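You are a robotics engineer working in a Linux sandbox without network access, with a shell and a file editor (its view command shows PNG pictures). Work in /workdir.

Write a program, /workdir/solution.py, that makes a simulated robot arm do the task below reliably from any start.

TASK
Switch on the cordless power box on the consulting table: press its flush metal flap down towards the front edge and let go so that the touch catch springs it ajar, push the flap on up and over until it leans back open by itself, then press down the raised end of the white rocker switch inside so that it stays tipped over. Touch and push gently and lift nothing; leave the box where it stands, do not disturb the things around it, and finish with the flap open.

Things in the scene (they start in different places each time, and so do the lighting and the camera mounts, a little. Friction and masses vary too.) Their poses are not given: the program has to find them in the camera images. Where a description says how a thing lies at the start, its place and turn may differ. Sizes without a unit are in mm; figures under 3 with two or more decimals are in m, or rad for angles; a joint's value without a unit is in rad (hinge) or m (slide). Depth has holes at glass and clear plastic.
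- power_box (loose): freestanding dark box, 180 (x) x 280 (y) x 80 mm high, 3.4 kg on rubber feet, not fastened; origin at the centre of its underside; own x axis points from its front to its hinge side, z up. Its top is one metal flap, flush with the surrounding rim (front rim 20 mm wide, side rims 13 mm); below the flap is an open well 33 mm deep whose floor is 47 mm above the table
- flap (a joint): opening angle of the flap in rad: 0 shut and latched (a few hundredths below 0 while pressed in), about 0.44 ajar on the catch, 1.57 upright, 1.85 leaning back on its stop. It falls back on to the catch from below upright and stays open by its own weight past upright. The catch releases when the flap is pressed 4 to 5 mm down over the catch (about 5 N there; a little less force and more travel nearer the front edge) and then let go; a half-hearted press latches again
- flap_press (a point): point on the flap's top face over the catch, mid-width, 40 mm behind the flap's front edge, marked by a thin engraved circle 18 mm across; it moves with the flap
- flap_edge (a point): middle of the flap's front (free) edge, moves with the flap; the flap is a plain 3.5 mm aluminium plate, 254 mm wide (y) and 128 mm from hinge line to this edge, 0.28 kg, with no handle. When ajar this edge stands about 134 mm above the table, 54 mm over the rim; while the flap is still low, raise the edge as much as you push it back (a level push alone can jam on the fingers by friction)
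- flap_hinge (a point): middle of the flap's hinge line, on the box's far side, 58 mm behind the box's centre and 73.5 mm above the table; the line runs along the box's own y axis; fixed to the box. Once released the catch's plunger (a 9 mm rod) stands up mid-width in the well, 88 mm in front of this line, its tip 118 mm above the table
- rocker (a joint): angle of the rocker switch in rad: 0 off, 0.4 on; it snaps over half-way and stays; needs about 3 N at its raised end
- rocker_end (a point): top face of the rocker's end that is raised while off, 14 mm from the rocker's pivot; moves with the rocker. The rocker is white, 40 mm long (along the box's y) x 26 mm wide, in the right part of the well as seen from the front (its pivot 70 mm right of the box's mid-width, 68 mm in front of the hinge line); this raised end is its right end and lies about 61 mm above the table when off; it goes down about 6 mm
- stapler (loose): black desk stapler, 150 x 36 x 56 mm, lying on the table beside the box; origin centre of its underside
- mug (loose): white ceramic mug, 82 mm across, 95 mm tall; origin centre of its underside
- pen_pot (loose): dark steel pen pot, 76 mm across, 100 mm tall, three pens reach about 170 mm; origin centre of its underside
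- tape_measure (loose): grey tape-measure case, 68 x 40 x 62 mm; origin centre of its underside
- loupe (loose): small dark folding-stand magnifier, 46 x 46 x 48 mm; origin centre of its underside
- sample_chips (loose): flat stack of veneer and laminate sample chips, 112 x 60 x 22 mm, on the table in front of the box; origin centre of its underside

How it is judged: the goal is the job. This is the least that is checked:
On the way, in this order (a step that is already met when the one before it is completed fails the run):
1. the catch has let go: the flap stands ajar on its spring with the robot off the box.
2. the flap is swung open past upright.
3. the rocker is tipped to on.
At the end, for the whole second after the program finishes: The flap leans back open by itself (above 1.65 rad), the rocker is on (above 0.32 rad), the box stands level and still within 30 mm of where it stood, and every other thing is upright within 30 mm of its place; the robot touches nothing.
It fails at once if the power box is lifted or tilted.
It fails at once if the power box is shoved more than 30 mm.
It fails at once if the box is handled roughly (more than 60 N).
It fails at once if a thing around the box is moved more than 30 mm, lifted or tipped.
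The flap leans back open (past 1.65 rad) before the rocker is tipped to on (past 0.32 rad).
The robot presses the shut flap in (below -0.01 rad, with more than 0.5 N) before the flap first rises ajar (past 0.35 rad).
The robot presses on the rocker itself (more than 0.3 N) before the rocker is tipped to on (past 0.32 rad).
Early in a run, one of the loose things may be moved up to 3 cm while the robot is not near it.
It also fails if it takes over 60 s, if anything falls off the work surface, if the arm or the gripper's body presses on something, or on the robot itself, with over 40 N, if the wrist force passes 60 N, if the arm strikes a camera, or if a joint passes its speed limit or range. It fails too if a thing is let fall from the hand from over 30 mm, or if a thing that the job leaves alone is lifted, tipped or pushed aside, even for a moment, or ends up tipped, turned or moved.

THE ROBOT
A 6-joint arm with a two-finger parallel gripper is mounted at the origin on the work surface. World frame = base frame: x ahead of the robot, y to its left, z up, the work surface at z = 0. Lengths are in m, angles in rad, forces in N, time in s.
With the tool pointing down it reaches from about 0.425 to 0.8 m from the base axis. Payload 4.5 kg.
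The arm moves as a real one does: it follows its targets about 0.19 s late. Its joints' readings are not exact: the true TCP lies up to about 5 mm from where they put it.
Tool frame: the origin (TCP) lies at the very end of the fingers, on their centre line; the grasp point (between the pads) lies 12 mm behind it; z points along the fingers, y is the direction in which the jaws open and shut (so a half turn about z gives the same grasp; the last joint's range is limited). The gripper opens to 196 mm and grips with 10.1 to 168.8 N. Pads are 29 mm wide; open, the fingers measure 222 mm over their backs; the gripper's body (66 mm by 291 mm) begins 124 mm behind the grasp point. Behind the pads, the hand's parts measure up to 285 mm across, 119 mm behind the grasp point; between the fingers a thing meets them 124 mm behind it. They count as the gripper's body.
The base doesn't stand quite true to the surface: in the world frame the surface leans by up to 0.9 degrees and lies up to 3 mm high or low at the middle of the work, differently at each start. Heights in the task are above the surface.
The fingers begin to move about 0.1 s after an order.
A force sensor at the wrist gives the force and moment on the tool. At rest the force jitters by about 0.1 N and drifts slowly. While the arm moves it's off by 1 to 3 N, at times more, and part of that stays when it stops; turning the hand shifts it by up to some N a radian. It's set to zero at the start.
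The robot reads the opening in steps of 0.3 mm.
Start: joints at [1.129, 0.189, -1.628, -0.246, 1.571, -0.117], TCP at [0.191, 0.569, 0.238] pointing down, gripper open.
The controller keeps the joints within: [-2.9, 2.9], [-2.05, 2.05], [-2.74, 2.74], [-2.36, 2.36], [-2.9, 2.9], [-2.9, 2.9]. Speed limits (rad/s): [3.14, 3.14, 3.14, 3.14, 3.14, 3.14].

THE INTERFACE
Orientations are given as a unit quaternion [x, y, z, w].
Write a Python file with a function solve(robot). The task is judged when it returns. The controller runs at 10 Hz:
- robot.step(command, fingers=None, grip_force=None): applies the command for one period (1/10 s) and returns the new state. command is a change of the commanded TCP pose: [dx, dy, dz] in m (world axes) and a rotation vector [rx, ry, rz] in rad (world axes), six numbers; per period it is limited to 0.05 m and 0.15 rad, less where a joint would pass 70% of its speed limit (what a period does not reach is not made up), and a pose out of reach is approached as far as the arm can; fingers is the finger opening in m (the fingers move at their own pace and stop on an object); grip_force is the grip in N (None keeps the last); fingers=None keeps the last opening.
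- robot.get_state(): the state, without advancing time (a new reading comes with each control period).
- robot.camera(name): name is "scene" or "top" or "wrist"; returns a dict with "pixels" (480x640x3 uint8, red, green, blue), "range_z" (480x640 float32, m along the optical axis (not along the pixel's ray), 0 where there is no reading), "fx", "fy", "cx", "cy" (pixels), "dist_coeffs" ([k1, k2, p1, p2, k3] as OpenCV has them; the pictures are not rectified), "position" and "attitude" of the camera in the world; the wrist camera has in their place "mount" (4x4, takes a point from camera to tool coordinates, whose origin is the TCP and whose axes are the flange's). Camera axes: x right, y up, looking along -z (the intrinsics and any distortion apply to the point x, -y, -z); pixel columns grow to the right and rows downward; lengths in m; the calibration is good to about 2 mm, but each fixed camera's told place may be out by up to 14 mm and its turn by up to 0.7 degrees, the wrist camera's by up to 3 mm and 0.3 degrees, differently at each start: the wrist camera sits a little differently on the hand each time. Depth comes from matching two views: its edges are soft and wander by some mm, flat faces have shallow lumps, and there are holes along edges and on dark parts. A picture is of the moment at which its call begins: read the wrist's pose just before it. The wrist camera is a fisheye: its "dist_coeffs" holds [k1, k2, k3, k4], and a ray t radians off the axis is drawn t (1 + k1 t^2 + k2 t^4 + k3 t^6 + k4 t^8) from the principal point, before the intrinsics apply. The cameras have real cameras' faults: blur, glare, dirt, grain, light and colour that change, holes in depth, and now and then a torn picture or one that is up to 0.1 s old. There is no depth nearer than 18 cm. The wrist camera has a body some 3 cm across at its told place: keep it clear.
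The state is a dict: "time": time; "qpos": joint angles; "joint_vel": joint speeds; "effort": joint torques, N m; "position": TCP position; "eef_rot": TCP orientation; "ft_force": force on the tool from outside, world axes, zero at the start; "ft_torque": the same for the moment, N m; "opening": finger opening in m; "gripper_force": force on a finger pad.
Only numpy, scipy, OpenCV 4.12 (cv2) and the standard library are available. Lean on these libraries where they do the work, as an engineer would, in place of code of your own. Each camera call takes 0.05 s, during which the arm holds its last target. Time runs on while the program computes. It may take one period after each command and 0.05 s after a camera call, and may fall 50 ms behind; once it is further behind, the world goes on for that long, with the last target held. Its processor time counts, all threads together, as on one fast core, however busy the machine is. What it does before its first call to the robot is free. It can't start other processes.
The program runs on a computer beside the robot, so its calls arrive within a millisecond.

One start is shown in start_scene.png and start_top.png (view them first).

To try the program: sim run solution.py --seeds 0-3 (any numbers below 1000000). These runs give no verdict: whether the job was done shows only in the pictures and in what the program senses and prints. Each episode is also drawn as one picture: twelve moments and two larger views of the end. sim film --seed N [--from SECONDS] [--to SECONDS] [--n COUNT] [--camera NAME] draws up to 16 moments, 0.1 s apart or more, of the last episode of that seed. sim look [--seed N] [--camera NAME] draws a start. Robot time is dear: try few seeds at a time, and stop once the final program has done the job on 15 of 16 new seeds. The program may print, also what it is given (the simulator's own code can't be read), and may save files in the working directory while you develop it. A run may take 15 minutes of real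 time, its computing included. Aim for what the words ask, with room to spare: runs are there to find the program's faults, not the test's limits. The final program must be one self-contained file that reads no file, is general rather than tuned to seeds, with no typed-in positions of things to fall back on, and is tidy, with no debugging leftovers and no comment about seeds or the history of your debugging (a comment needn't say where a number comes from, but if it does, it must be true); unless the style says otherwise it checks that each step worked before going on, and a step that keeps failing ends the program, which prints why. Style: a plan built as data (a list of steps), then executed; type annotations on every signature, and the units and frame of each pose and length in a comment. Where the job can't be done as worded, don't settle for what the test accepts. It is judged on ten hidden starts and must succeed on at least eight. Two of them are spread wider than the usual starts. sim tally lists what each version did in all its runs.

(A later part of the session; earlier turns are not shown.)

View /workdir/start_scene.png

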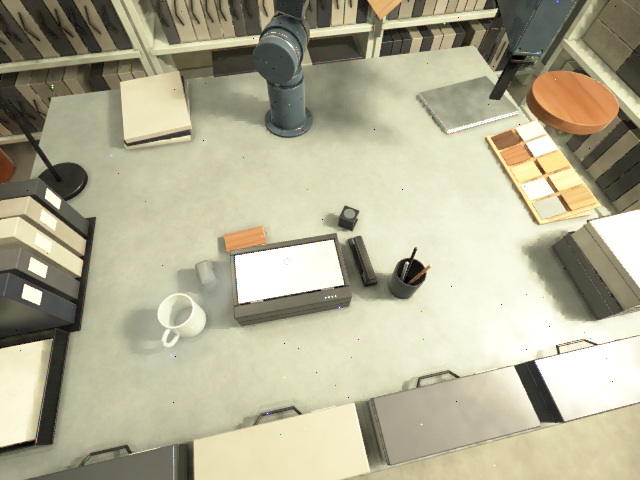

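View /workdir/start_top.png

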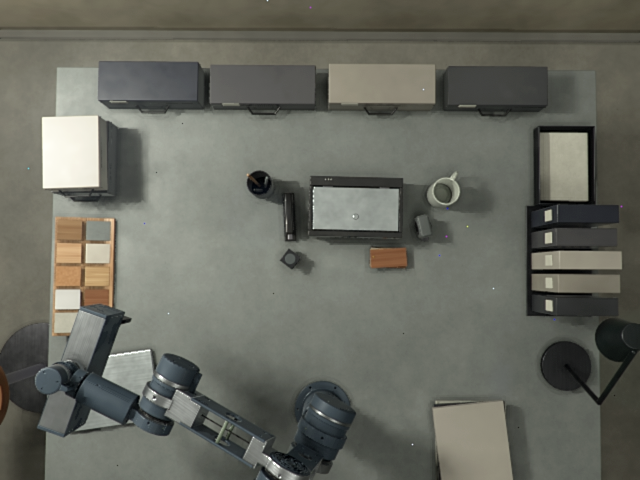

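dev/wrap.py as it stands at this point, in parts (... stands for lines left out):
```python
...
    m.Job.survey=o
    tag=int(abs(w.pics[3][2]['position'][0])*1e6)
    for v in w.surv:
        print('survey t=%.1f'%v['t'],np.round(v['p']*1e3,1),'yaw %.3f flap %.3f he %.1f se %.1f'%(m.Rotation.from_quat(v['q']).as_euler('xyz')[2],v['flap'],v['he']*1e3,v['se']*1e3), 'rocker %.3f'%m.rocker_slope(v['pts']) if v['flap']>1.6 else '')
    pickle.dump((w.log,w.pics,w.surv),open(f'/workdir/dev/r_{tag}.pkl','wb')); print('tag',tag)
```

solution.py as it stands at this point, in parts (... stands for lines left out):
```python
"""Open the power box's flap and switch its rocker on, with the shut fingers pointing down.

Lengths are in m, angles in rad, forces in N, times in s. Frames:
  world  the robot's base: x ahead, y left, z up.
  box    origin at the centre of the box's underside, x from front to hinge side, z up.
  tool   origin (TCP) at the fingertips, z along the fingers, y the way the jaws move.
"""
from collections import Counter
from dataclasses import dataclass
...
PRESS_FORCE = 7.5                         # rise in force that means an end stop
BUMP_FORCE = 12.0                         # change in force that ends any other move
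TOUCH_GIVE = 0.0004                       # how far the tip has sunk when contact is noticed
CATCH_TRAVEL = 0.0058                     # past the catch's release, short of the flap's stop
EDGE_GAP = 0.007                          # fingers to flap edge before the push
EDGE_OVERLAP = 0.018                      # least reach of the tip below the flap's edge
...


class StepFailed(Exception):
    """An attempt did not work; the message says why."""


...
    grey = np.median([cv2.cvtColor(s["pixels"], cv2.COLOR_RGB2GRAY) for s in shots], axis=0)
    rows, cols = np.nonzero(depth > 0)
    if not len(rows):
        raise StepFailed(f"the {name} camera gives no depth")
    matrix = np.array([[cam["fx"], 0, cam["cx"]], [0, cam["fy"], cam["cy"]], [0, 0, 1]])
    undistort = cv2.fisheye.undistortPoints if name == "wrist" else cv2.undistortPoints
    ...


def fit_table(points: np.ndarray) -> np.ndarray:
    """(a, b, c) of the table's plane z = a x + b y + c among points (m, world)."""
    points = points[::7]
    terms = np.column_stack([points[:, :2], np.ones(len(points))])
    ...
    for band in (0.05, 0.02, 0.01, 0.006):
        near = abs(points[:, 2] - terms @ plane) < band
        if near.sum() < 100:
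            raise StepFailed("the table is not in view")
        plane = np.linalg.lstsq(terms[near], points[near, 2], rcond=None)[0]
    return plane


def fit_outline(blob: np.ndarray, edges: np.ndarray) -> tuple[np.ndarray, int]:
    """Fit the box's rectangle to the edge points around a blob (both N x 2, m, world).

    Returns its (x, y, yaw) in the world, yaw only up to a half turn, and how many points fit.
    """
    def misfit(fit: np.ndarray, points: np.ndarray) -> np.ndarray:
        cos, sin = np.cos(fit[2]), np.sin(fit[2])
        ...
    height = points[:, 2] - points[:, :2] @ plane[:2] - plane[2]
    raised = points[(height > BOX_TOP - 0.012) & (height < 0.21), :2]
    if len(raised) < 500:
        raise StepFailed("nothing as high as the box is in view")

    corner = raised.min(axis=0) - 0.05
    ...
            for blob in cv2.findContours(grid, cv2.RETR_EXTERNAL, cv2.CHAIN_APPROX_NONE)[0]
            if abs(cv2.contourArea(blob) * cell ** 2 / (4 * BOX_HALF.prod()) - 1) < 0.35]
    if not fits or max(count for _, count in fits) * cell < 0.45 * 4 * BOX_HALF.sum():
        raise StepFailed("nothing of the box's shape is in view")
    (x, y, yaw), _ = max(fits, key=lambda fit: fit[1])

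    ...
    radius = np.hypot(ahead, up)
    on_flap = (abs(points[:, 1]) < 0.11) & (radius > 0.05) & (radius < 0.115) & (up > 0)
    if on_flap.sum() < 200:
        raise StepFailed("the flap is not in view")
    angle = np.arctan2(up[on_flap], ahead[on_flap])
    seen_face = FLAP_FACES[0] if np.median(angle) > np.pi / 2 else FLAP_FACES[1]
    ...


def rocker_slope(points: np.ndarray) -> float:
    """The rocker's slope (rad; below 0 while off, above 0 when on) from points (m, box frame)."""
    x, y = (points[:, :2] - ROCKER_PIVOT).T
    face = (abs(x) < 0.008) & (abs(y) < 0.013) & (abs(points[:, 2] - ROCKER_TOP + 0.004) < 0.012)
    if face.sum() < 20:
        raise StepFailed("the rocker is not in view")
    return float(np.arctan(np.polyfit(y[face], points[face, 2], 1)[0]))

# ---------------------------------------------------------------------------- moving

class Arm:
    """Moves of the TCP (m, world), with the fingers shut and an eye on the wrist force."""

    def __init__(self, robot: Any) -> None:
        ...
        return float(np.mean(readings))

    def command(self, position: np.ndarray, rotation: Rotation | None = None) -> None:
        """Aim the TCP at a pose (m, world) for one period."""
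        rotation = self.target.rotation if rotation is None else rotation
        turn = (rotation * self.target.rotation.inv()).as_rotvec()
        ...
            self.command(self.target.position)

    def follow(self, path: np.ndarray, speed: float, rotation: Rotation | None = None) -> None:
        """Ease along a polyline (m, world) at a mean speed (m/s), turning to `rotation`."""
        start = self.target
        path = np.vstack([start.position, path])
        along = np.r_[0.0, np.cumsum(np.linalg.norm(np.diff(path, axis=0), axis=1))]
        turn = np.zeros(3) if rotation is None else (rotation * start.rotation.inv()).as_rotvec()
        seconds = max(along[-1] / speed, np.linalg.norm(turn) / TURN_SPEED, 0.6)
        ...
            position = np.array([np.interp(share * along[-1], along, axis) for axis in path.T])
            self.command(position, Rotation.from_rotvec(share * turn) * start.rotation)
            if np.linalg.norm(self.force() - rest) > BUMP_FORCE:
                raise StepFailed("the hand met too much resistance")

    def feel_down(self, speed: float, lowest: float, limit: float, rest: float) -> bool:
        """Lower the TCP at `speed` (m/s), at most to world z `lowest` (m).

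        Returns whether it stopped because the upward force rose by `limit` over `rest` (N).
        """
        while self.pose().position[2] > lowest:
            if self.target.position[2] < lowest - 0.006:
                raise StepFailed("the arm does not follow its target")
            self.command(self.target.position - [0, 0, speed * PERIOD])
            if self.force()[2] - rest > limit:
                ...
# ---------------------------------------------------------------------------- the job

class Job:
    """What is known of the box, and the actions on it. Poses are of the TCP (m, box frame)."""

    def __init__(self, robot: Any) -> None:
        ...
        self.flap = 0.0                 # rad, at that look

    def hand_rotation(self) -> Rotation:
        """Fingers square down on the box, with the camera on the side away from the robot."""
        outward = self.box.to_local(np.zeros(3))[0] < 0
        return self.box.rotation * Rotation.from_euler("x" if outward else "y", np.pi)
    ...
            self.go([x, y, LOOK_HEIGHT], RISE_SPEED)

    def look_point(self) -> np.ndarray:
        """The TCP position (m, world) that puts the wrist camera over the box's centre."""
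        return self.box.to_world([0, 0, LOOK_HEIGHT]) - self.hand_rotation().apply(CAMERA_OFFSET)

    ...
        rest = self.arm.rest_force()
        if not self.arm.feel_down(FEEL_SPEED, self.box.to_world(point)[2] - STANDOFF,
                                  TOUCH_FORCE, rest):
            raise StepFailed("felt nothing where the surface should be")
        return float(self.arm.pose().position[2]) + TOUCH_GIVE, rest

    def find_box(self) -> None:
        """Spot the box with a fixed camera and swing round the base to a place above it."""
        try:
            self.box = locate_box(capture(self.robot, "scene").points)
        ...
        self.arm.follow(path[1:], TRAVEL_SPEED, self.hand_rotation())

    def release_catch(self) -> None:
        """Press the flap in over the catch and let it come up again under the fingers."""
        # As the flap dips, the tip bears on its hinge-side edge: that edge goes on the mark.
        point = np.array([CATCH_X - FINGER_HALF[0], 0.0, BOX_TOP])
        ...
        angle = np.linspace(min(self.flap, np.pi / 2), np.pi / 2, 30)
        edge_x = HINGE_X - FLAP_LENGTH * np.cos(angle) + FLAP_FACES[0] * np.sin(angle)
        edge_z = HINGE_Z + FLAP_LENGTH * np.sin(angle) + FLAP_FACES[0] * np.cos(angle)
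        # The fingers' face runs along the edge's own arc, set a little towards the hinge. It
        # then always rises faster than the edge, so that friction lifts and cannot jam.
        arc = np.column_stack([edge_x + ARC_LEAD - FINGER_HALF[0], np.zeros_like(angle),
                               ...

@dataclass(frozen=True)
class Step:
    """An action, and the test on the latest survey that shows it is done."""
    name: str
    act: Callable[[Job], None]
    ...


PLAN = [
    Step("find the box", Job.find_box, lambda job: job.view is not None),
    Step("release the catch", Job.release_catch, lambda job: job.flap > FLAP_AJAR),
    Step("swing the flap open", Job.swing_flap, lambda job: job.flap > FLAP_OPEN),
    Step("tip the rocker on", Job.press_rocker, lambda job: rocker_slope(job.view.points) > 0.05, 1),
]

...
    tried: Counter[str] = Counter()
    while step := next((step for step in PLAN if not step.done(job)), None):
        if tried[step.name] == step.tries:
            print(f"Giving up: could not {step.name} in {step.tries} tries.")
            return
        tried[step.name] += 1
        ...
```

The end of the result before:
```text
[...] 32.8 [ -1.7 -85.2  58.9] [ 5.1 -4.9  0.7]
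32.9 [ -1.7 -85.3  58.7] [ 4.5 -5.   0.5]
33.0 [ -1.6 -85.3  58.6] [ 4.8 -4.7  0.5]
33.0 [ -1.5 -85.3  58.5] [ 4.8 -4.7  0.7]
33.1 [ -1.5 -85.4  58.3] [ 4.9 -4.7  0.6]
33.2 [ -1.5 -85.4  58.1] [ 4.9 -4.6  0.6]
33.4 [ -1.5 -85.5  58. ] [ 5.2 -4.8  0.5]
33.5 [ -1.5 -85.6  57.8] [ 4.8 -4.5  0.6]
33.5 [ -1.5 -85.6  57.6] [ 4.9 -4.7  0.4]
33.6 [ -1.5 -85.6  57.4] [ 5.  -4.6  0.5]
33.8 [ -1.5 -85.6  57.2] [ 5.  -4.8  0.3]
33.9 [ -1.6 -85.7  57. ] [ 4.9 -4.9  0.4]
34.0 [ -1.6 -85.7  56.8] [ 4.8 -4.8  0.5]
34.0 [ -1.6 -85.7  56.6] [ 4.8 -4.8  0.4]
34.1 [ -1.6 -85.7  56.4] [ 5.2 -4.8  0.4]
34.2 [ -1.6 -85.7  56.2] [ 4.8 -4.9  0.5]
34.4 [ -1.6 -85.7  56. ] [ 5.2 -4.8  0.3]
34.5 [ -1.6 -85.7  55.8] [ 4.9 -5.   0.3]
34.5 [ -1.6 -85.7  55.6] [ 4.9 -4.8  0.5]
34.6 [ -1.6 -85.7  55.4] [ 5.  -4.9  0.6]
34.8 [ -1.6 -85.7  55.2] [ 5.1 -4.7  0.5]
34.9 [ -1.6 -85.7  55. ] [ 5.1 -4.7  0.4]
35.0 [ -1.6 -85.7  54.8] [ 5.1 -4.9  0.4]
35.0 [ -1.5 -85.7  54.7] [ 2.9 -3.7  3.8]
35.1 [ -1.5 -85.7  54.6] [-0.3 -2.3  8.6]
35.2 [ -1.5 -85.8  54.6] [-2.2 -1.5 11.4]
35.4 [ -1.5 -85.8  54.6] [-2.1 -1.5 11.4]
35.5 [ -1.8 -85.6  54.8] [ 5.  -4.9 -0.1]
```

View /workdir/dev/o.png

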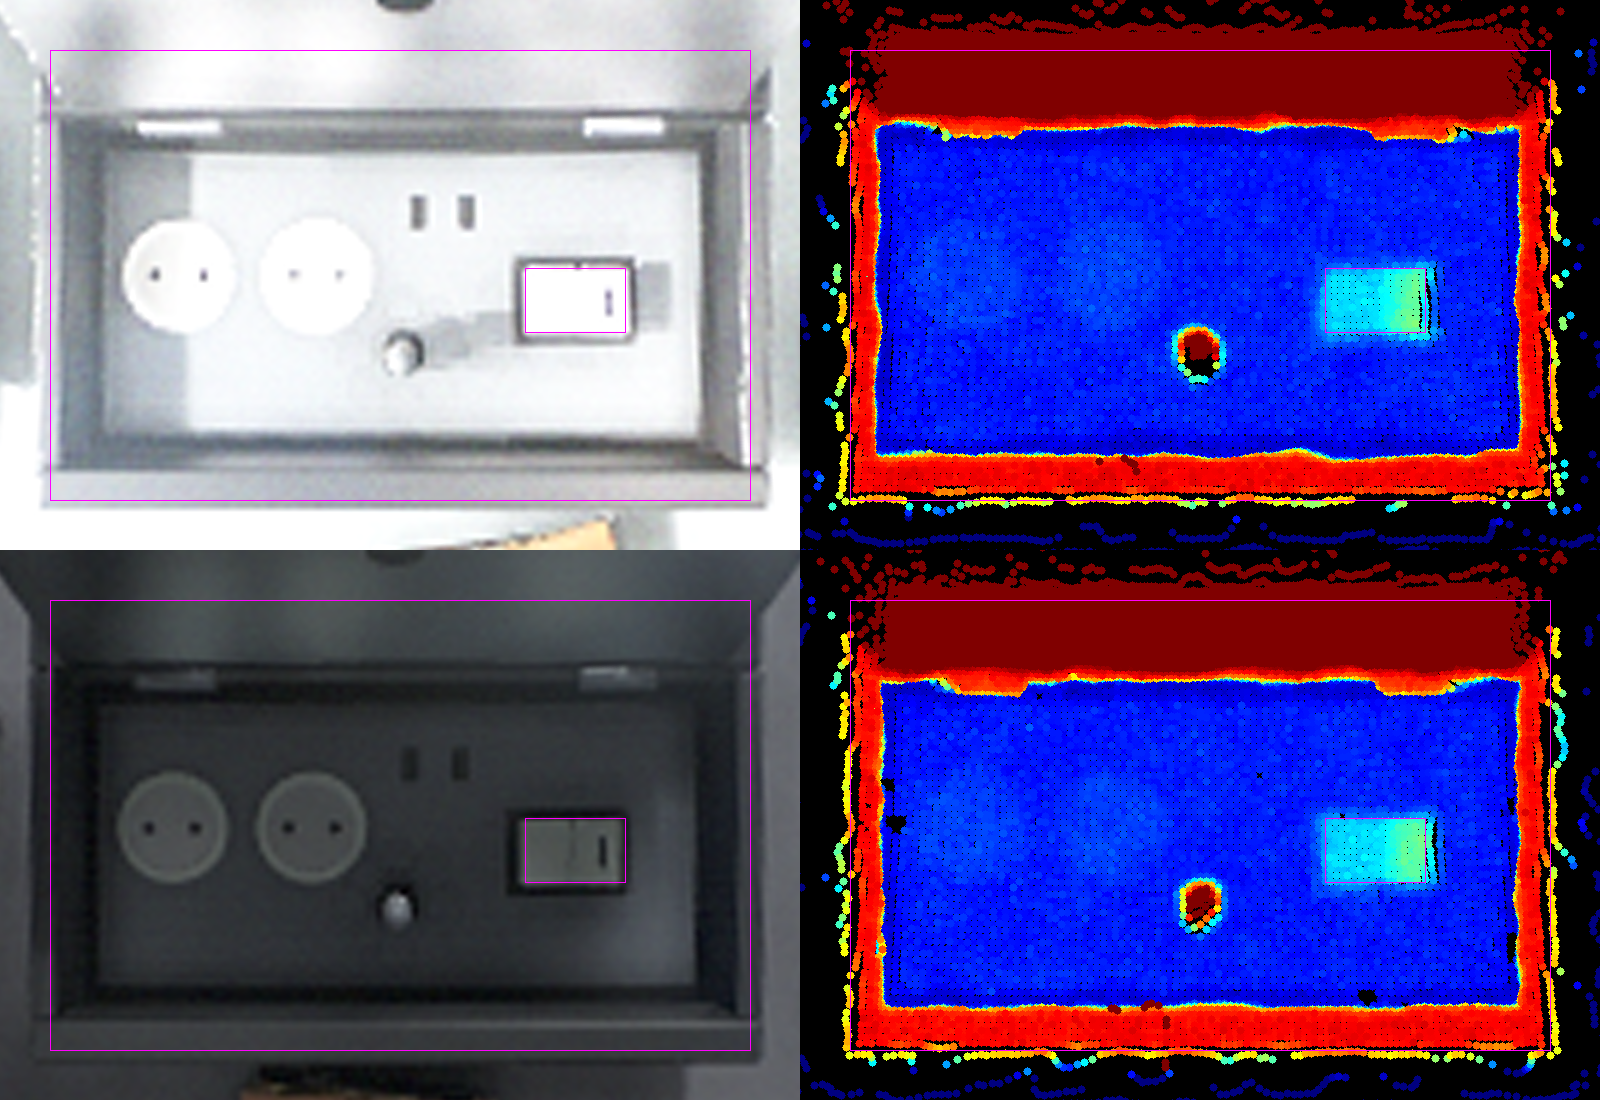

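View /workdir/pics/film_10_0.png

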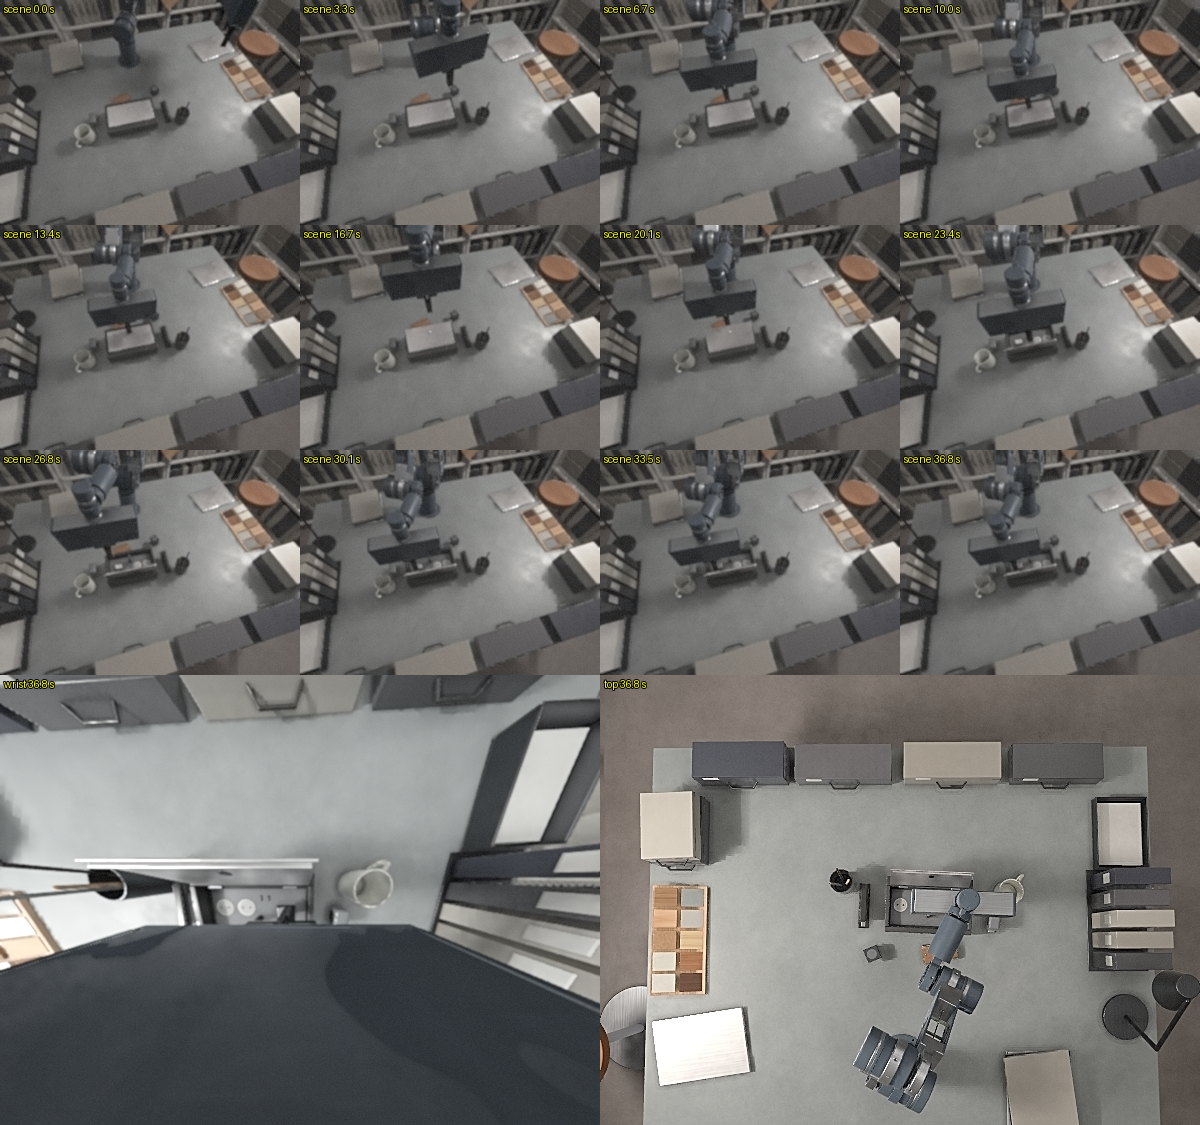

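```bash
cd /workdir; cat > solution.py <<'E'
"""Open the power box's flap and switch its rocker on, with the shut fingers pointing down.

Lengths are in m, angles in rad, forces in N, times in s. Frames:
  world  the robot's base: x ahead, y left, z up.
  box    origin at the centre of the box's underside, x from front to hinge side, z up.
  tool   origin (TCP) at the fingertips, z along the fingers, y the way the jaws move.
"""
from collections import Counter
from dataclasses import dataclass
from typing import Any, Callable

import cv2
import numpy as np
from numpy.typing import ArrayLike
from scipy.optimize import least_squares
from scipy.spatial.transform import Rotation

# The box (m, box frame).
BOX_HALF = np.array([0.090, 0.140])        # half its outline along x and y
BOX_TOP = 0.080                            # z of the rim and of the shut flap
HINGE_X, HINGE_Z = 0.058, 0.0735           # the hinge line, which runs along y
CATCH_X = -0.030                           # the press mark over the catch
FLAP_LENGTH = 0.128                        # hinge line to free edge
FLAP_UNDER, FLAP_OVER = 0.003, 0.0065      # the flap's two faces, off the hinge line
ROCKER_PIVOT = np.array([-0.010, -0.070])  # x, y; the end to press lies towards -y
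ROCKER_TOP = 0.062                         # z of the rocker's highest edge while off

# The hand (m, tool frame).
TIP_HALF = np.array([0.0135, 0.013])       # half the shut fingers' tip along x and y

# Least measured angles that count as done (rad).
FLAP_AJAR, FLAP_OPEN, ROCKER_ON = 0.33, 1.70, 0.05

# Speeds (m/s; mean speeds, except for the last two).
TRAVEL_SPEED = 0.20                        # above everything on the table
LIFT_SPEED = 0.10                          # up from and down to the box
PUSH_SPEED = 0.045                         # moving with the flap
FEEL_SPEED = 0.004                         # towards a surface
CREEP_SPEED = 0.002                        # towards a possible end stop
TURN_SPEED = 0.6                           # rad/s
PERIOD = 0.1                               # s, of the controller

# Changes in the wrist force (N).
TOUCH_FORCE = 1.2                          # contact
STOP_FORCE = 7.5                           # an end stop under a press
BUMP_FORCE = 10.0                          # an obstacle in any other move
TURN_DRIFT = 8.0                           # N/rad allowed for the sensor's shift in a turn

# Strokes (m, box frame).
LOOK_HEIGHT = 0.22                         # z of the TCP, above the pens and the open flap
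STANDOFF = 0.009                           # gap from which a surface is felt for
TOUCH_GIVE = 0.0005                        # how far the tip has sunk when contact is noticed
CATCH_TRAVEL = 0.0058                      # past the catch's release, short of the flap's stop
EDGE_GAP = 0.007                           # fingers to flap edge before the push
EDGE_OVERLAP = 0.018                       # least reach of the tip below the flap's edge
ARC_LEAD = 0.005                           # error in the edge's x that the push allows for
PUSH_PAST = 0.15                           # rad past upright at which the push ends
PIVOT_GAP = 0.006                          # rocker's pivot to the near side of the tip
ROCKER_TRAVEL = 0.006                      # past the rocker's snap, short of its stop


class StepFailed(Exception):
    """An attempt did not work; the message says why."""


@dataclass(frozen=True)
class Pose:
    """A frame, placed in its parent (the world unless said otherwise)."""
    position: np.ndarray  # m, parent frame
    rotation: Rotation    # own axes to the parent's

    def to_parent(self, points: ArrayLike) -> np.ndarray:
        """Points (m) from this frame to the parent."""
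        return np.asarray(points) @ self.rotation.as_matrix().T + self.position

    def to_local(self, points: ArrayLike) -> np.ndarray:
        """Points (m) from the parent to this frame."""
        return (np.asarray(points) - self.position) @ self.rotation.as_matrix()


# ---------------------------------------------------------------------------- seeing

def capture(robot: Any, name: str) -> tuple[np.ndarray, np.ndarray]:
    """Median of three pictures from a camera at rest, as points and their brightness.

    The points (N x 3, m) are in the world frame, or in the tool frame for the wrist camera.
    """
    shots = [robot.camera(name) for _ in range(3)]
    cam = shots[0]
    depth = np.median([s["range_z"] for s in shots], axis=0)
    grey = np.median([cv2.cvtColor(s["pixels"], cv2.COLOR_RGB2GRAY) for s in shots], axis=0)
    rows, cols = np.nonzero(depth > 0)
    if not len(rows):
        raise StepFailed(f"the {name} camera gives no depth")
    if name == "wrist":
        undistort = cv2.fisheye.undistortPoints
        pose = Pose(cam["mount"][:3, 3], Rotation.from_matrix(cam["mount"][:3, :3]))
    else:
        undistort = cv2.undistortPoints
        pose = Pose(cam["position"], Rotation.from_quat(cam["attitude"]))
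    matrix = np.array([[cam["fx"], 0, cam["cx"]], [0, cam["fy"], cam["cy"]], [0, 0, 1]])
    pixels = np.column_stack([cols, rows]).astype(float)[:, None]
    x, y = undistort(pixels, matrix, np.asarray(cam["dist_coeffs"]))[:, 0].T
    points = np.column_stack([x, -y, -np.ones_like(x)]) * depth[rows, cols, None]
    return pose.to_parent(points), grey[rows, cols]


def camera_side_error(points: np.ndarray, opening: float) -> float:
    """The wrist camera's error along tool y (m), or 0 if the open fingers don't show.

    Their inner faces, among `points` (m, tool frame), should lie at +-`opening`/2 (m).
    """
    x, y, z = points.T
    faces = (abs(x) < 0.008) & (z > -0.06) & (z < -0.015) & (abs(abs(y) - opening / 2) < 0.012)
    left, right = y[faces & (y > 0)], y[faces & (y < 0)]
    if min(len(left), len(right)) < 20:
        return 0.0
    return float(np.median(left) + np.median(right)) / 2


def fit_table(points: np.ndarray) -> np.ndarray:
    """(a, b, c) of the table's plane z = a x + b y + c among points (m, world)."""
    points = points[::7]
    terms = np.column_stack([points[:, :2], np.ones(len(points))])
    plane = np.zeros(3)
    for band in (0.05, 0.02, 0.01, 0.006):  # m, off the plane
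        near = abs(points[:, 2] - terms @ plane) < band
        if near.sum() < 100:
            raise StepFailed("the table is not in view")
        plane = np.linalg.lstsq(terms[near], points[near, 2], rcond=None)[0]
    return plane


def fit_outline(blob: np.ndarray, edges: np.ndarray) -> tuple[np.ndarray, int]:
    """Fit the box's rectangle to the edge points around a blob (both N x 2, m, world).

    Returns its (x, y, yaw) in the world, yaw only up to a half turn, and how many points fit.
    """
    def misfit(fit: np.ndarray, points: np.ndarray) -> np.ndarray:
        cos, sin = np.cos(fit[2]), np.sin(fit[2])
        local = (points - fit[:2]) @ np.array([[cos, -sin], [sin, cos]])
        return (abs(local) - BOX_HALF).max(axis=1) - fit[3]

    centre, (length, width), degrees = cv2.minAreaRect(blob.astype(np.float32))
    yaw = np.radians(degrees) + (np.pi / 2 if length > width else 0.0)
    # The fourth unknown is how much (m) the soft edges of the depth picture swell the outline.
    fit = np.array([*centre, yaw, 0.0])
    most = np.array([np.inf, np.inf, np.inf, 0.008])
    for band in (0.025, 0.008):  # m, off the rectangle
        near = edges[abs(misfit(fit, edges)) < band]
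        if len(near) < 50:
            return fit[:3], 0
        fit = least_squares(misfit, fit, args=(near,), bounds=(-most, most),
                            loss="cauchy", f_scale=0.002).x
    return fit[:3], int(np.sum(abs(misfit(fit, edges)) < 0.005))


def locate_box(points: np.ndarray) -> Pose:
    """The frame of the shut or ajar box, x taken away from the robot, from points (m, world)."""
    cell = 0.002  # m, step of the plan-view grid
    radius = np.hypot(points[:, 0], points[:, 1])
    points = points[(radius > 0.25) & (radius < 0.95) & (points[:, 0] > 0)]  # the arm's reach
    plane = fit_table(points)
    height = points[:, 2] - points[:, :2] @ plane[:2] - plane[2]
    raised = points[(height > BOX_TOP - 0.012) & (height < BOX_TOP + 0.07), :2]
    if len(raised) < 500:
        raise StepFailed("nothing as high as the box is in view")

    corner = raised.min(axis=0) - 25 * cell
    cols, rows = np.round((raised - corner) / cell).astype(int).T
    grid = np.zeros((rows.max() + 25, cols.max() + 25), np.uint8)
    grid[rows, cols] = 1
    grid = cv2.morphologyEx(grid, cv2.MORPH_CLOSE, np.ones((11, 11), np.uint8))
    outlines = cv2.findContours(grid, cv2.RETR_EXTERNAL, cv2.CHAIN_APPROX_NONE)[0]
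    edges = np.vstack(outlines)[:, 0] * cell + corner
    cv2.drawContours(grid, outlines, -1, 1, cv2.FILLED)
    # Opening with a disc wider than the mug leaves only box-sized things.
    grid = cv2.morphologyEx(grid, cv2.MORPH_OPEN,
                            cv2.getStructuringElement(cv2.MORPH_ELLIPSE, (47, 47)))
    fits = [fit_outline(blob[:, 0] * cell + corner, edges)
            for blob in cv2.findContours(grid, cv2.RETR_EXTERNAL, cv2.CHAIN_APPROX_NONE)[0]
            if abs(cv2.contourArea(blob) * cell ** 2 / (4 * BOX_HALF.prod()) - 1) < 0.35]
    if not fits or max(count for _, count in fits) * cell < 0.4 * 4 * BOX_HALF.sum():
        raise StepFailed("nothing of the box's shape is in view")
    (x, y, yaw), _ = max(fits, key=lambda fit: fit[1])

    if x * np.cos(yaw) + y * np.sin(yaw) < 0:
        yaw += np.pi
    lean = Rotation.from_rotvec([plane[1], -plane[0], 0.0])
    return Pose(np.array([x, y, plane @ [x, y, 1.0]]), lean * Rotation.from_euler("z", yaw))


def is_backwards(points: np.ndarray, grey: np.ndarray) -> bool:
    """Whether points (m) of the shut box are in a box frame that is half a turn out.

    25 mm in from the front there is bright flap; as far in from the back there is dark rim.
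    """
    x, y, z = points.T
    strips = (abs(abs(x) - 0.065) < 0.003) & (abs(y) < 0.12) & (abs(z - BOX_TOP) < 0.01)
    front, back = grey[strips & (x < 0)], grey[strips & (x > 0)]
    return bool(len(front) and len(back) and np.median(back) > 1.3 * np.median(front))


def flap_angle(points: np.ndarray) -> float:
    """The flap's opening angle (rad) from points (m, box frame) seen from above the box."""
    ahead, up = HINGE_X - points[:, 0], points[:, 2] - HINGE_Z
    radius = np.hypot(ahead, up)
    on_flap = (abs(points[:, 1]) < 0.11) & (radius > 0.05) & (radius < 0.115) & (up > -0.005)
    if on_flap.sum() < 200:
        raise StepFailed("the flap is not in view")
    angle = np.arctan2(up[on_flap], ahead[on_flap])
    seen_face = FLAP_UNDER if np.median(angle) > np.pi / 2 else FLAP_OVER
    return float(np.median(angle - np.arcsin(seen_face / radius[on_flap])))


def rocker_slope(points: np.ndarray) -> float:
    """The rocker's slope (rad; below 0 while off, above 0 when on) from points (m, box frame)."""
    x, y = (points[:, :2] - ROCKER_PIVOT).T
    face = (abs(x) < 0.009) & (abs(y) < 0.015) & (abs(points[:, 2] - ROCKER_TOP) < 0.014)
    if min(np.sum(face & (y > 0.005)), np.sum(face & (y < -0.005))) < 5:
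        raise StepFailed("the rocker is not in view")
    return float(np.arctan(np.polyfit(y[face], points[face, 2], 1)[0]))


# ---------------------------------------------------------------------------- moving

class Arm:
    """Moves of the TCP (m, world), with the fingers shut and an eye on the wrist force."""

    def __init__(self, robot: Any) -> None:
        self.robot = robot
        self.target = self.pose()

    def pose(self) -> Pose:
        """The measured tool frame (m, world)."""
        state = self.robot.get_state()
        return Pose(np.array(state["position"]), Rotation.from_quat(state["eef_rot"]))

    def force(self) -> np.ndarray:
        """Force on the tool (N, world axes), the sensor's offset included."""
        return np.array(self.robot.get_state()["ft_force"])

    def command(self, position: np.ndarray, rotation: Rotation) -> None:
        """Aim the TCP at a pose (m, world) for one period."""
        turn = (rotation * self.target.rotation.inv()).as_rotvec()
        self.robot.step(np.r_[position - self.target.position, turn], fingers=0.0, grip_force=20.0)
        self.target = Pose(position, rotation)

    def hold(self, seconds: float) -> np.ndarray:
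        """Keep the present target; returns the mean force meanwhile (N, world axes)."""
        forces = []
        for _ in range(round(seconds / PERIOD)):
            self.command(self.target.position, self.target.rotation)
            forces.append(self.force())
        return np.mean(forces, axis=0)

    def follow(self, path: np.ndarray, speed: float, rotation: Rotation,
               bump: float = BUMP_FORCE) -> None:
        """Ease along a polyline (m, world) at a mean speed (m/s), turning to `rotation`.

        Fails if the force changes by more than `bump` (N) on the way.
        """
        start, rest = self.target, self.force()
        path = np.vstack([start.position, path])
        along = np.r_[0.0, np.cumsum(np.linalg.norm(np.diff(path, axis=0), axis=1))]
        turn = (rotation * start.rotation.inv()).as_rotvec()
        angle = np.linalg.norm(turn)
        seconds = max(along[-1] / speed, angle / TURN_SPEED, min(0.6, along[-1] / PUSH_SPEED))
        for t in np.linspace(0, 1, int(seconds / PERIOD) + 2)[1:]:
            share = t * t * (3 - 2 * t)
            position = np.array([np.interp(share * along[-1], along, axis) for axis in path.T])
            self.command(position, Rotation.from_rotvec(share * turn) * start.rotation)
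            if np.linalg.norm(self.force() - rest) > bump + TURN_DRIFT * angle:
                self.command(self.pose().position, self.target.rotation)
                raise StepFailed("the hand met too much resistance")

    def feel_down(self, speed: float, lowest: float, limit: float) -> bool:
        """Lower the TCP at `speed` (m/s), at most to world z `lowest` (m).

        Returns whether it stopped because the upward force reading passed `limit` (N).
        """
        while self.force()[2] < limit:
            if self.pose().position[2] <= lowest:
                return False
            if self.target.position[2] < lowest - 0.006:
                raise StepFailed("the arm does not follow its target")
            self.command(self.target.position - [0, 0, speed * PERIOD], self.target.rotation)
        return True


# ---------------------------------------------------------------------------- the job

class Job:
    """What is known of the box, and the actions on it."""

    def __init__(self, robot: Any) -> None:
        self.robot = robot
        self.arm = Arm(robot)
        self.camera_offset = robot.camera("wrist")["mount"][:3, 3] * [1, 1, 0]  # m, tool frame
        self.side_error = camera_side_error(capture(robot, "wrist")[0],
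                                            robot.get_state()["opening"])      # m, tool y
        self.height_error = 0.0           # m, world z: felt minus seen height of the flap
        self.box: Pose | None = None      # m, world
        self.flap: float | None = None    # rad, at the latest survey
        self.rocker: float | None = None  # rad, at the latest survey with the flap open

    def hand_rotation(self) -> Rotation:
        """Fingers square down on the box, with the camera on the side away from the robot."""
        faces_robot = self.box.to_local([0, 0, 0])[0] < 0
        return self.box.rotation * Rotation.from_euler("x" if faces_robot else "y", np.pi)

    def look_point(self) -> np.ndarray:
        """The TCP position (m, world) that puts the wrist camera over the box's centre."""
        above = self.box.to_parent([0, 0, LOOK_HEIGHT])
        return above - self.hand_rotation().apply(self.camera_offset)

    def go(self, path: ArrayLike, speed: float) -> None:
        """Move the TCP through points (m, box frame) at a mean speed (m/s)."""
        self.arm.follow(self.box.to_parent(path), speed, self.hand_rotation())

    def lift(self, height: float, speed: float) -> None:
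        """Raise the TCP straight to z = `height` (m, box frame), whatever load that sheds."""
        x, y, z = self.box.to_local(self.arm.target.position)
        if z < height - 0.005:
            self.arm.follow(self.box.to_parent([x, y, height]), speed, self.arm.target.rotation,
                            bump=np.inf)

    def look(self) -> None:
        """Measure the box, its flap and, if it shows, its rocker with the wrist camera."""
        tool = self.arm.pose()
        seen, grey = capture(self.robot, "wrist")
        points = tool.to_parent(seen - [0, self.side_error, 0]) + [0, 0, self.height_error]
        beyond_fingers = seen[:, 2] > 0.008
        keep = beyond_fingers & (np.linalg.norm(self.box.to_local(points)[:, :2], axis=1) < 0.3)
        points, grey = points[keep], grey[keep]
        first = self.flap is None
        # An open flap hides the box's back edge, so then the last fit of the box stands.
        if first or flap_angle(self.box.to_local(points)) < 2 * FLAP_AJAR:
            box = locate_box(points)
            if (is_backwards(box.to_local(points), grey) if first
                    else (self.box.rotation.inv() * box.rotation).magnitude() > np.pi / 2):
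                box = Pose(box.position, box.rotation * Rotation.from_euler("z", np.pi))
            self.box = box
        points = self.box.to_local(points)
        self.flap = flap_angle(points)
        self.rocker = rocker_slope(points) if self.flap > FLAP_OPEN else None

    def survey(self) -> None:
        """Take the hand off the box and look down on it, from another spot if that fails."""
        self.lift(LOOK_HEIGHT, LIFT_SPEED)
        for shift in ([0, 0, 0], [-0.02, -0.04, 0], [0.02, 0.04, 0]):  # m, box axes
            self.arm.follow(self.look_point() + self.box.rotation.apply(shift), TRAVEL_SPEED,
                            self.hand_rotation())
            self.arm.hold(0.7)
            try:
                return self.look()
            except StepFailed as why:
                print(f"Looking at the box: {why}.")
        raise StepFailed("the wrist camera cannot make out the box")

    def press(self, point: np.ndarray, travel: float) -> float:
        """Feel for a surface near `point` (m, box frame) and press it down by `travel` (m).

        An end stop ends the press early. Returns how far above `point` the surface was (m).
        """
        x, y, z = point
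        self.go([x, y, LOOK_HEIGHT], TRAVEL_SPEED)
        self.go([x, y, z + STANDOFF], LIFT_SPEED)
        self.arm.hold(0.3)
        rest = self.arm.hold(0.3)[2]
        expected = self.box.to_parent(point)[2]  # m, world z
        if not self.arm.feel_down(FEEL_SPEED, expected - STANDOFF, rest + TOUCH_FORCE):
            raise StepFailed("felt nothing where the surface should be")
        surface = self.arm.pose().position[2] + TOUCH_GIVE  # m, world z
        if not self.arm.feel_down(FEEL_SPEED, surface - travel / 2, rest + STOP_FORCE):
            if not self.arm.feel_down(CREEP_SPEED, surface - travel, rest + STOP_FORCE):
                self.arm.hold(PERIOD)
        return float(surface - expected)

    def find_box(self) -> None:
        """Spot the box with a fixed camera and swing round the base to a place above it."""
        try:
            self.box = locate_box(capture(self.robot, "scene")[0])
        except StepFailed:
            self.box = locate_box(capture(self.robot, "top")[0])
        x, y, z = np.array([self.arm.target.position, self.look_point()]).T  # m, world
        radius, bearing, height = (np.linspace(*ends, 20)[1:]
                                   for ends in (np.hypot(x, y), np.arctan2(y, x), z))
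        path = np.column_stack([radius * np.cos(bearing), radius * np.sin(bearing), height])
        self.arm.follow(path, TRAVEL_SPEED, self.hand_rotation())

    def release_catch(self) -> None:
        """Press the flap in over the catch and let it come up again under the fingers."""
        # As the flap dips, the tip bears on its hinge-side edge: that edge goes on the mark.
        point = np.array([CATCH_X - TIP_HALF[0], 0.0, BOX_TOP])  # m, box frame
        self.height_error += self.press(point, CATCH_TRAVEL)
        self.lift(BOX_TOP + 0.055, PUSH_SPEED)

    def swing_flap(self) -> None:
        """Raise the flap's free edge with the side of the fingers and carry it past upright."""
        # All points here are in m, box frame.
        angle = np.linspace(min(self.flap, 1.4), np.pi / 2, 30)
        edge_x = HINGE_X - FLAP_LENGTH * np.cos(angle) + FLAP_UNDER * np.sin(angle)
        edge_z = HINGE_Z + FLAP_LENGTH * np.sin(angle) + FLAP_UNDER * np.cos(angle)
        # The fingers' face runs along the edge's own arc, set a little towards the hinge. It
        # then always rises faster than the edge, so that friction lifts and cannot jam.
        arc = np.column_stack([edge_x + ARC_LEAD - TIP_HALF[0], np.zeros_like(angle),
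                               edge_z - EDGE_OVERLAP])
        tangent = (arc[1] - arc[0]) / (arc[1, 0] - arc[0, 0])
        start = arc[0] - (ARC_LEAD + EDGE_GAP) * tangent
        start[2] = max(start[2], BOX_TOP + 0.006)
        end = arc[-1] + [(arc[-1, 2] - HINGE_Z) * np.tan(PUSH_PAST) - ARC_LEAD, 0, 0]
        # Come down well in front of the edge, and close in only at the bottom.
        clear = start - [EDGE_GAP, 0, 0]
        self.go([clear[0], 0, LOOK_HEIGHT], TRAVEL_SPEED)
        self.go(clear, LIFT_SPEED)
        self.go([start, *arc, end], PUSH_SPEED)
        self.arm.hold(0.3)

    def tip_rocker(self) -> None:
        """Press the rocker's raised end down until it has snapped over."""
        # The whole tip stays beyond the pivot, or it would hold the rocker level.
        point = np.r_[ROCKER_PIVOT - [0, PIVOT_GAP + TIP_HALF[1]], ROCKER_TOP]  # m, box frame
        self.press(point, ROCKER_TRAVEL)


@dataclass(frozen=True)
class Step:
    """An action, and the test on the latest survey that shows it is done."""
    name: str
    act: Callable[[Job], None]
    done: Callable[[Job], bool]
    tries: int = 3


PLAN = [
    Step("find the box", Job.find_box, lambda job: job.flap is not None),
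    Step("release the catch", Job.release_catch, lambda job: job.flap > FLAP_AJAR),
    Step("swing the flap open", Job.swing_flap, lambda job: job.flap > FLAP_OPEN),
    Step("tip the rocker on", Job.tip_rocker, lambda job: job.rocker > ROCKER_ON, tries=2),
]


def execute(plan: list[Step], job: Job) -> None:
    """Carry out the first step that is not done and survey the box, until all are done."""
    tried: Counter[str] = Counter()
    while step := next((step for step in plan if not step.done(job)), None):
        if tried[step.name] == step.tries:
            raise StepFailed(f"could not {step.name} in {step.tries} tries")
        tried[step.name] += 1
        print(f"Step: {step.name}.")
        try:
            step.act(job)
        except StepFailed as why:
            print(f"That went wrong: {why}.")
        if job.box is not None:
            job.survey()


def solve(robot: Any) -> None:
    """Do the job, or say why it could not be done."""
    try:
        job = Job(robot)
        execute(PLAN, job)
        print(f"Done: flap open at {job.flap:.2f} rad, rocker on (slope {job.rocker:+.2f} rad).")
    except StepFailed as why:
        print(f"Giving up: {why}.")
E
cat > dev/wrap.py <<'E'
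import pickle, numpy as np, traceback, sys, types, time
m=types.ModuleType('sol'); sys.modules['sol']=m
exec(compile(open('/workdir/solution.py').read(),'solution.py','exec'),m.__dict__)
HOOK=None
class W:
    def __init__(s,r): s.r=r; s.log=[]; s.pics=[]; s.surv=[]
    def get_state(s): return s.r.get_state()
    def step(s,c,fingers=None,grip_force=None):
        st=s.r.step(c,fingers,grip_force); s.log.append((st,np.array(c))); return st
    def camera(s,n):
        st=s.r.get_state(); c=s.r.camera(n); s.pics.append((n,st,c)); return c
def solve(robot):
    w=W(robot); o=m.Job.survey; fa=m.flap_angle; ib=m.is_backwards; last={}
    def fa2(p): last['p']=p; return fa(p)
    def ib2(p,g):
        x,y,z=p.T; st=(abs(abs(x)-.065)<.003)&(abs(y)<.12)&(abs(z-.08)<.01)
        print('front/back grey',np.median(g[st&(x<0)]),np.median(g[st&(x>0)])); return ib(p,g)
    def sv(j):
        o(j); w.surv.append(dict(t=robot.get_state()['time'],p=j.box.position,q=j.box.rotation.as_quat(),flap=j.flap,rocker=j.rocker,he=j.height_error,se=j.side_error,pts=last['p'].astype('f4'),npic=len(w.pics),nlog=len(w.log)))
        if HOOK: HOOK(j,len(w.surv))
    m.Job.survey=sv; m.flap_angle=fa2; m.is_backwards=ib2
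    try: m.solve(w)
    except Exception: print(traceback.format_exc())
    m.Job.survey=o; m.flap_angle=fa; m.is_backwards=ib
    tag=int(abs(w.pics[4][2]['position'][0])*1e6); n0=None
    for v in w.surv:
        pk=0 if n0 is None else max(np.linalg.norm(s['ft_force']-w.log[n0-1][0]['ft_force']) for s,_ in w.log[n0:v['nlog']]); n0=v['nlog']
        print('survey t=%.1f'%v['t'],np.round(v['p']*1e3,1),'yaw %.3f flap %.3f he %.1f se %.1f peakF %.1f'%(m.Rotation.from_quat(v['q']).as_euler('xyz')[2],v['flap'],v['he']*1e3,v['se']*1e3,pk), 'rocker %.3f'%v['rocker'] if v['rocker'] is not None else '')
    pickle.dump((w.log,w.pics,w.surv),open(f'/workdir/dev/r_{tag}.pkl','wb')); print('tag',tag)
E
sim run dev/wrap.py --seeds 1-4
```

```text
seed 1: ran (36.23 s, 0.07 s of it while the program computed)
  peaks (forces smoothed over 0.04 s; joint_speed as a share of its limit): {'wrist_N': 7.21, 'joint_speed': 0.28}
  printed:
    Step: find the box.
    front/back grey 146.0 65.0
    Step: release the catch.
    Step: swing the flap open.
    Step: tip the rocker on.
    Done: flap open at 1.84 rad, rocker on (slope +0.21 rad).
    survey t=3.8 [581.  229.3   3.7] yaw 0.492 flap 0.007 he 0.0 se -1.3 peakF 0.0 
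    survey t=15.1 [580.9 230.2   3.2] yaw 0.492 flap 0.435 he -0.6 se -1.3 peakF 7.4 
    survey t=23.9 [580.9 230.2   3.2] yaw 0.492 flap 1.838 he -0.6 se -1.3 peakF 2.3 rocker -0.226
    survey t=34.9 [580.9 230.2   3.2] yaw 0.492 flap 1.837 he -0.6 se -1.3 peakF 5.3 rocker 0.213
    tag 945704
seed 2: ran (36.25 s)
  peaks (forces smoothed over 0.04 s; joint_speed as a share of its limit): {'wrist_N': 7.89, 'joint_speed': 0.23}
  printed:
    Step: find the box.
    front/back grey 197.0 97.0
    Step: release the catch.
    Step: swing the flap open.
    Step: tip the rocker on.
    Done: flap open at 1.84 rad, rocker on (slope +0.18 rad).
    survey t=4.5 [566.3   7.6   2.6] yaw -0.020 flap 0.011 he 0.0 se 1.1 peakF 0.0 
    survey t=15.2 [566.6   7.5   3.7] yaw -0.023 flap 0.439 he 1.1 se 1.1 peakF 7.7 
    survey t=24.1 [566.6   7.5   3.7] yaw -0.023 flap 1.845 he 1.1 se 1.1 peakF 2.5 rocker -0.256
    survey t=35.0 [566.6   7.5   3.7] yaw -0.023 flap 1.845 he 1.1 se 1.1 peakF 6.2 rocker 0.184
    tag 944046
seed 3: ran (36.62 s, 0.07 s of it while the program computed)
  peaks (forces smoothed over 0.04 s; joint_speed as a share of its limit): {'wrist_N': 6.98, 'joint_speed': 0.23}
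  printed:
    Step: find the box.
    front/back grey 228.5 94.0
    Step: release the catch.
    Step: swing the flap open.
    Step: tip the rocker on.
    Done: flap open at 1.86 rad, rocker on (slope +0.21 rad).
    survey t=4.7 [548.3   9.1   2.3] yaw 0.039 flap 0.007 he 0.0 se 1.0 peakF 0.0 
    survey t=15.9 [548.4   8.8   1.7] yaw 0.044 flap 0.441 he -0.6 se 1.0 peakF 7.4 
    survey t=24.7 [548.4   8.8   1.7] yaw 0.044 flap 1.855 he -0.6 se 1.0 peakF 2.5 rocker -0.189
    survey t=35.3 [548.4   8.8   1.7] yaw 0.044 flap 1.855 he -0.6 se 1.0 peakF 6.4 rocker 0.211
    tag 935674
seed 4: ran (35.65 s)
  peaks (forces smoothed over 0.04 s; joint_speed as a share of its limit): {'wrist_N': 8.15, 'joint_speed': 0.24}
  printed:
    Step: find the box.
    front/back grey 255.0 109.0
    Step: release the catch.
    Step: swing the flap open.
    Step: tip the rocker on.
    Done: flap open at 1.84 rad, rocker on (slope +0.20 rad).
    survey t=4.9 [582.8 -64.6   2.9] yaw -0.257 flap 0.011 he 0.0 se 0.8 peakF 0.0 
    survey t=14.8 [582.6 -64.7   6.8] yaw -0.250 flap 0.439 he 4.0 se 0.8 peakF 8.6 
    survey t=23.6 [582.6 -64.7   6.8] yaw -0.250 flap 1.844 he 4.0 se 0.8 peakF 3.1 rocker -0.174
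    survey t=34.4 [582.6 -64.7   6.8] yaw -0.250 flap 1.844 he 4.0 se 0.8 peakF 5.6 rocker 0.200
    tag 952162
seed 1 drawn, picture: /workdir/pics/film_14_1.png
seed 2 drawn, picture: /workdir/pics/film_14_2.png
seed 3 drawn, picture: /workdir/pics/film_14_3.png
seed 4 drawn, picture: /workdir/pics/film_14_4.png
4 run
```

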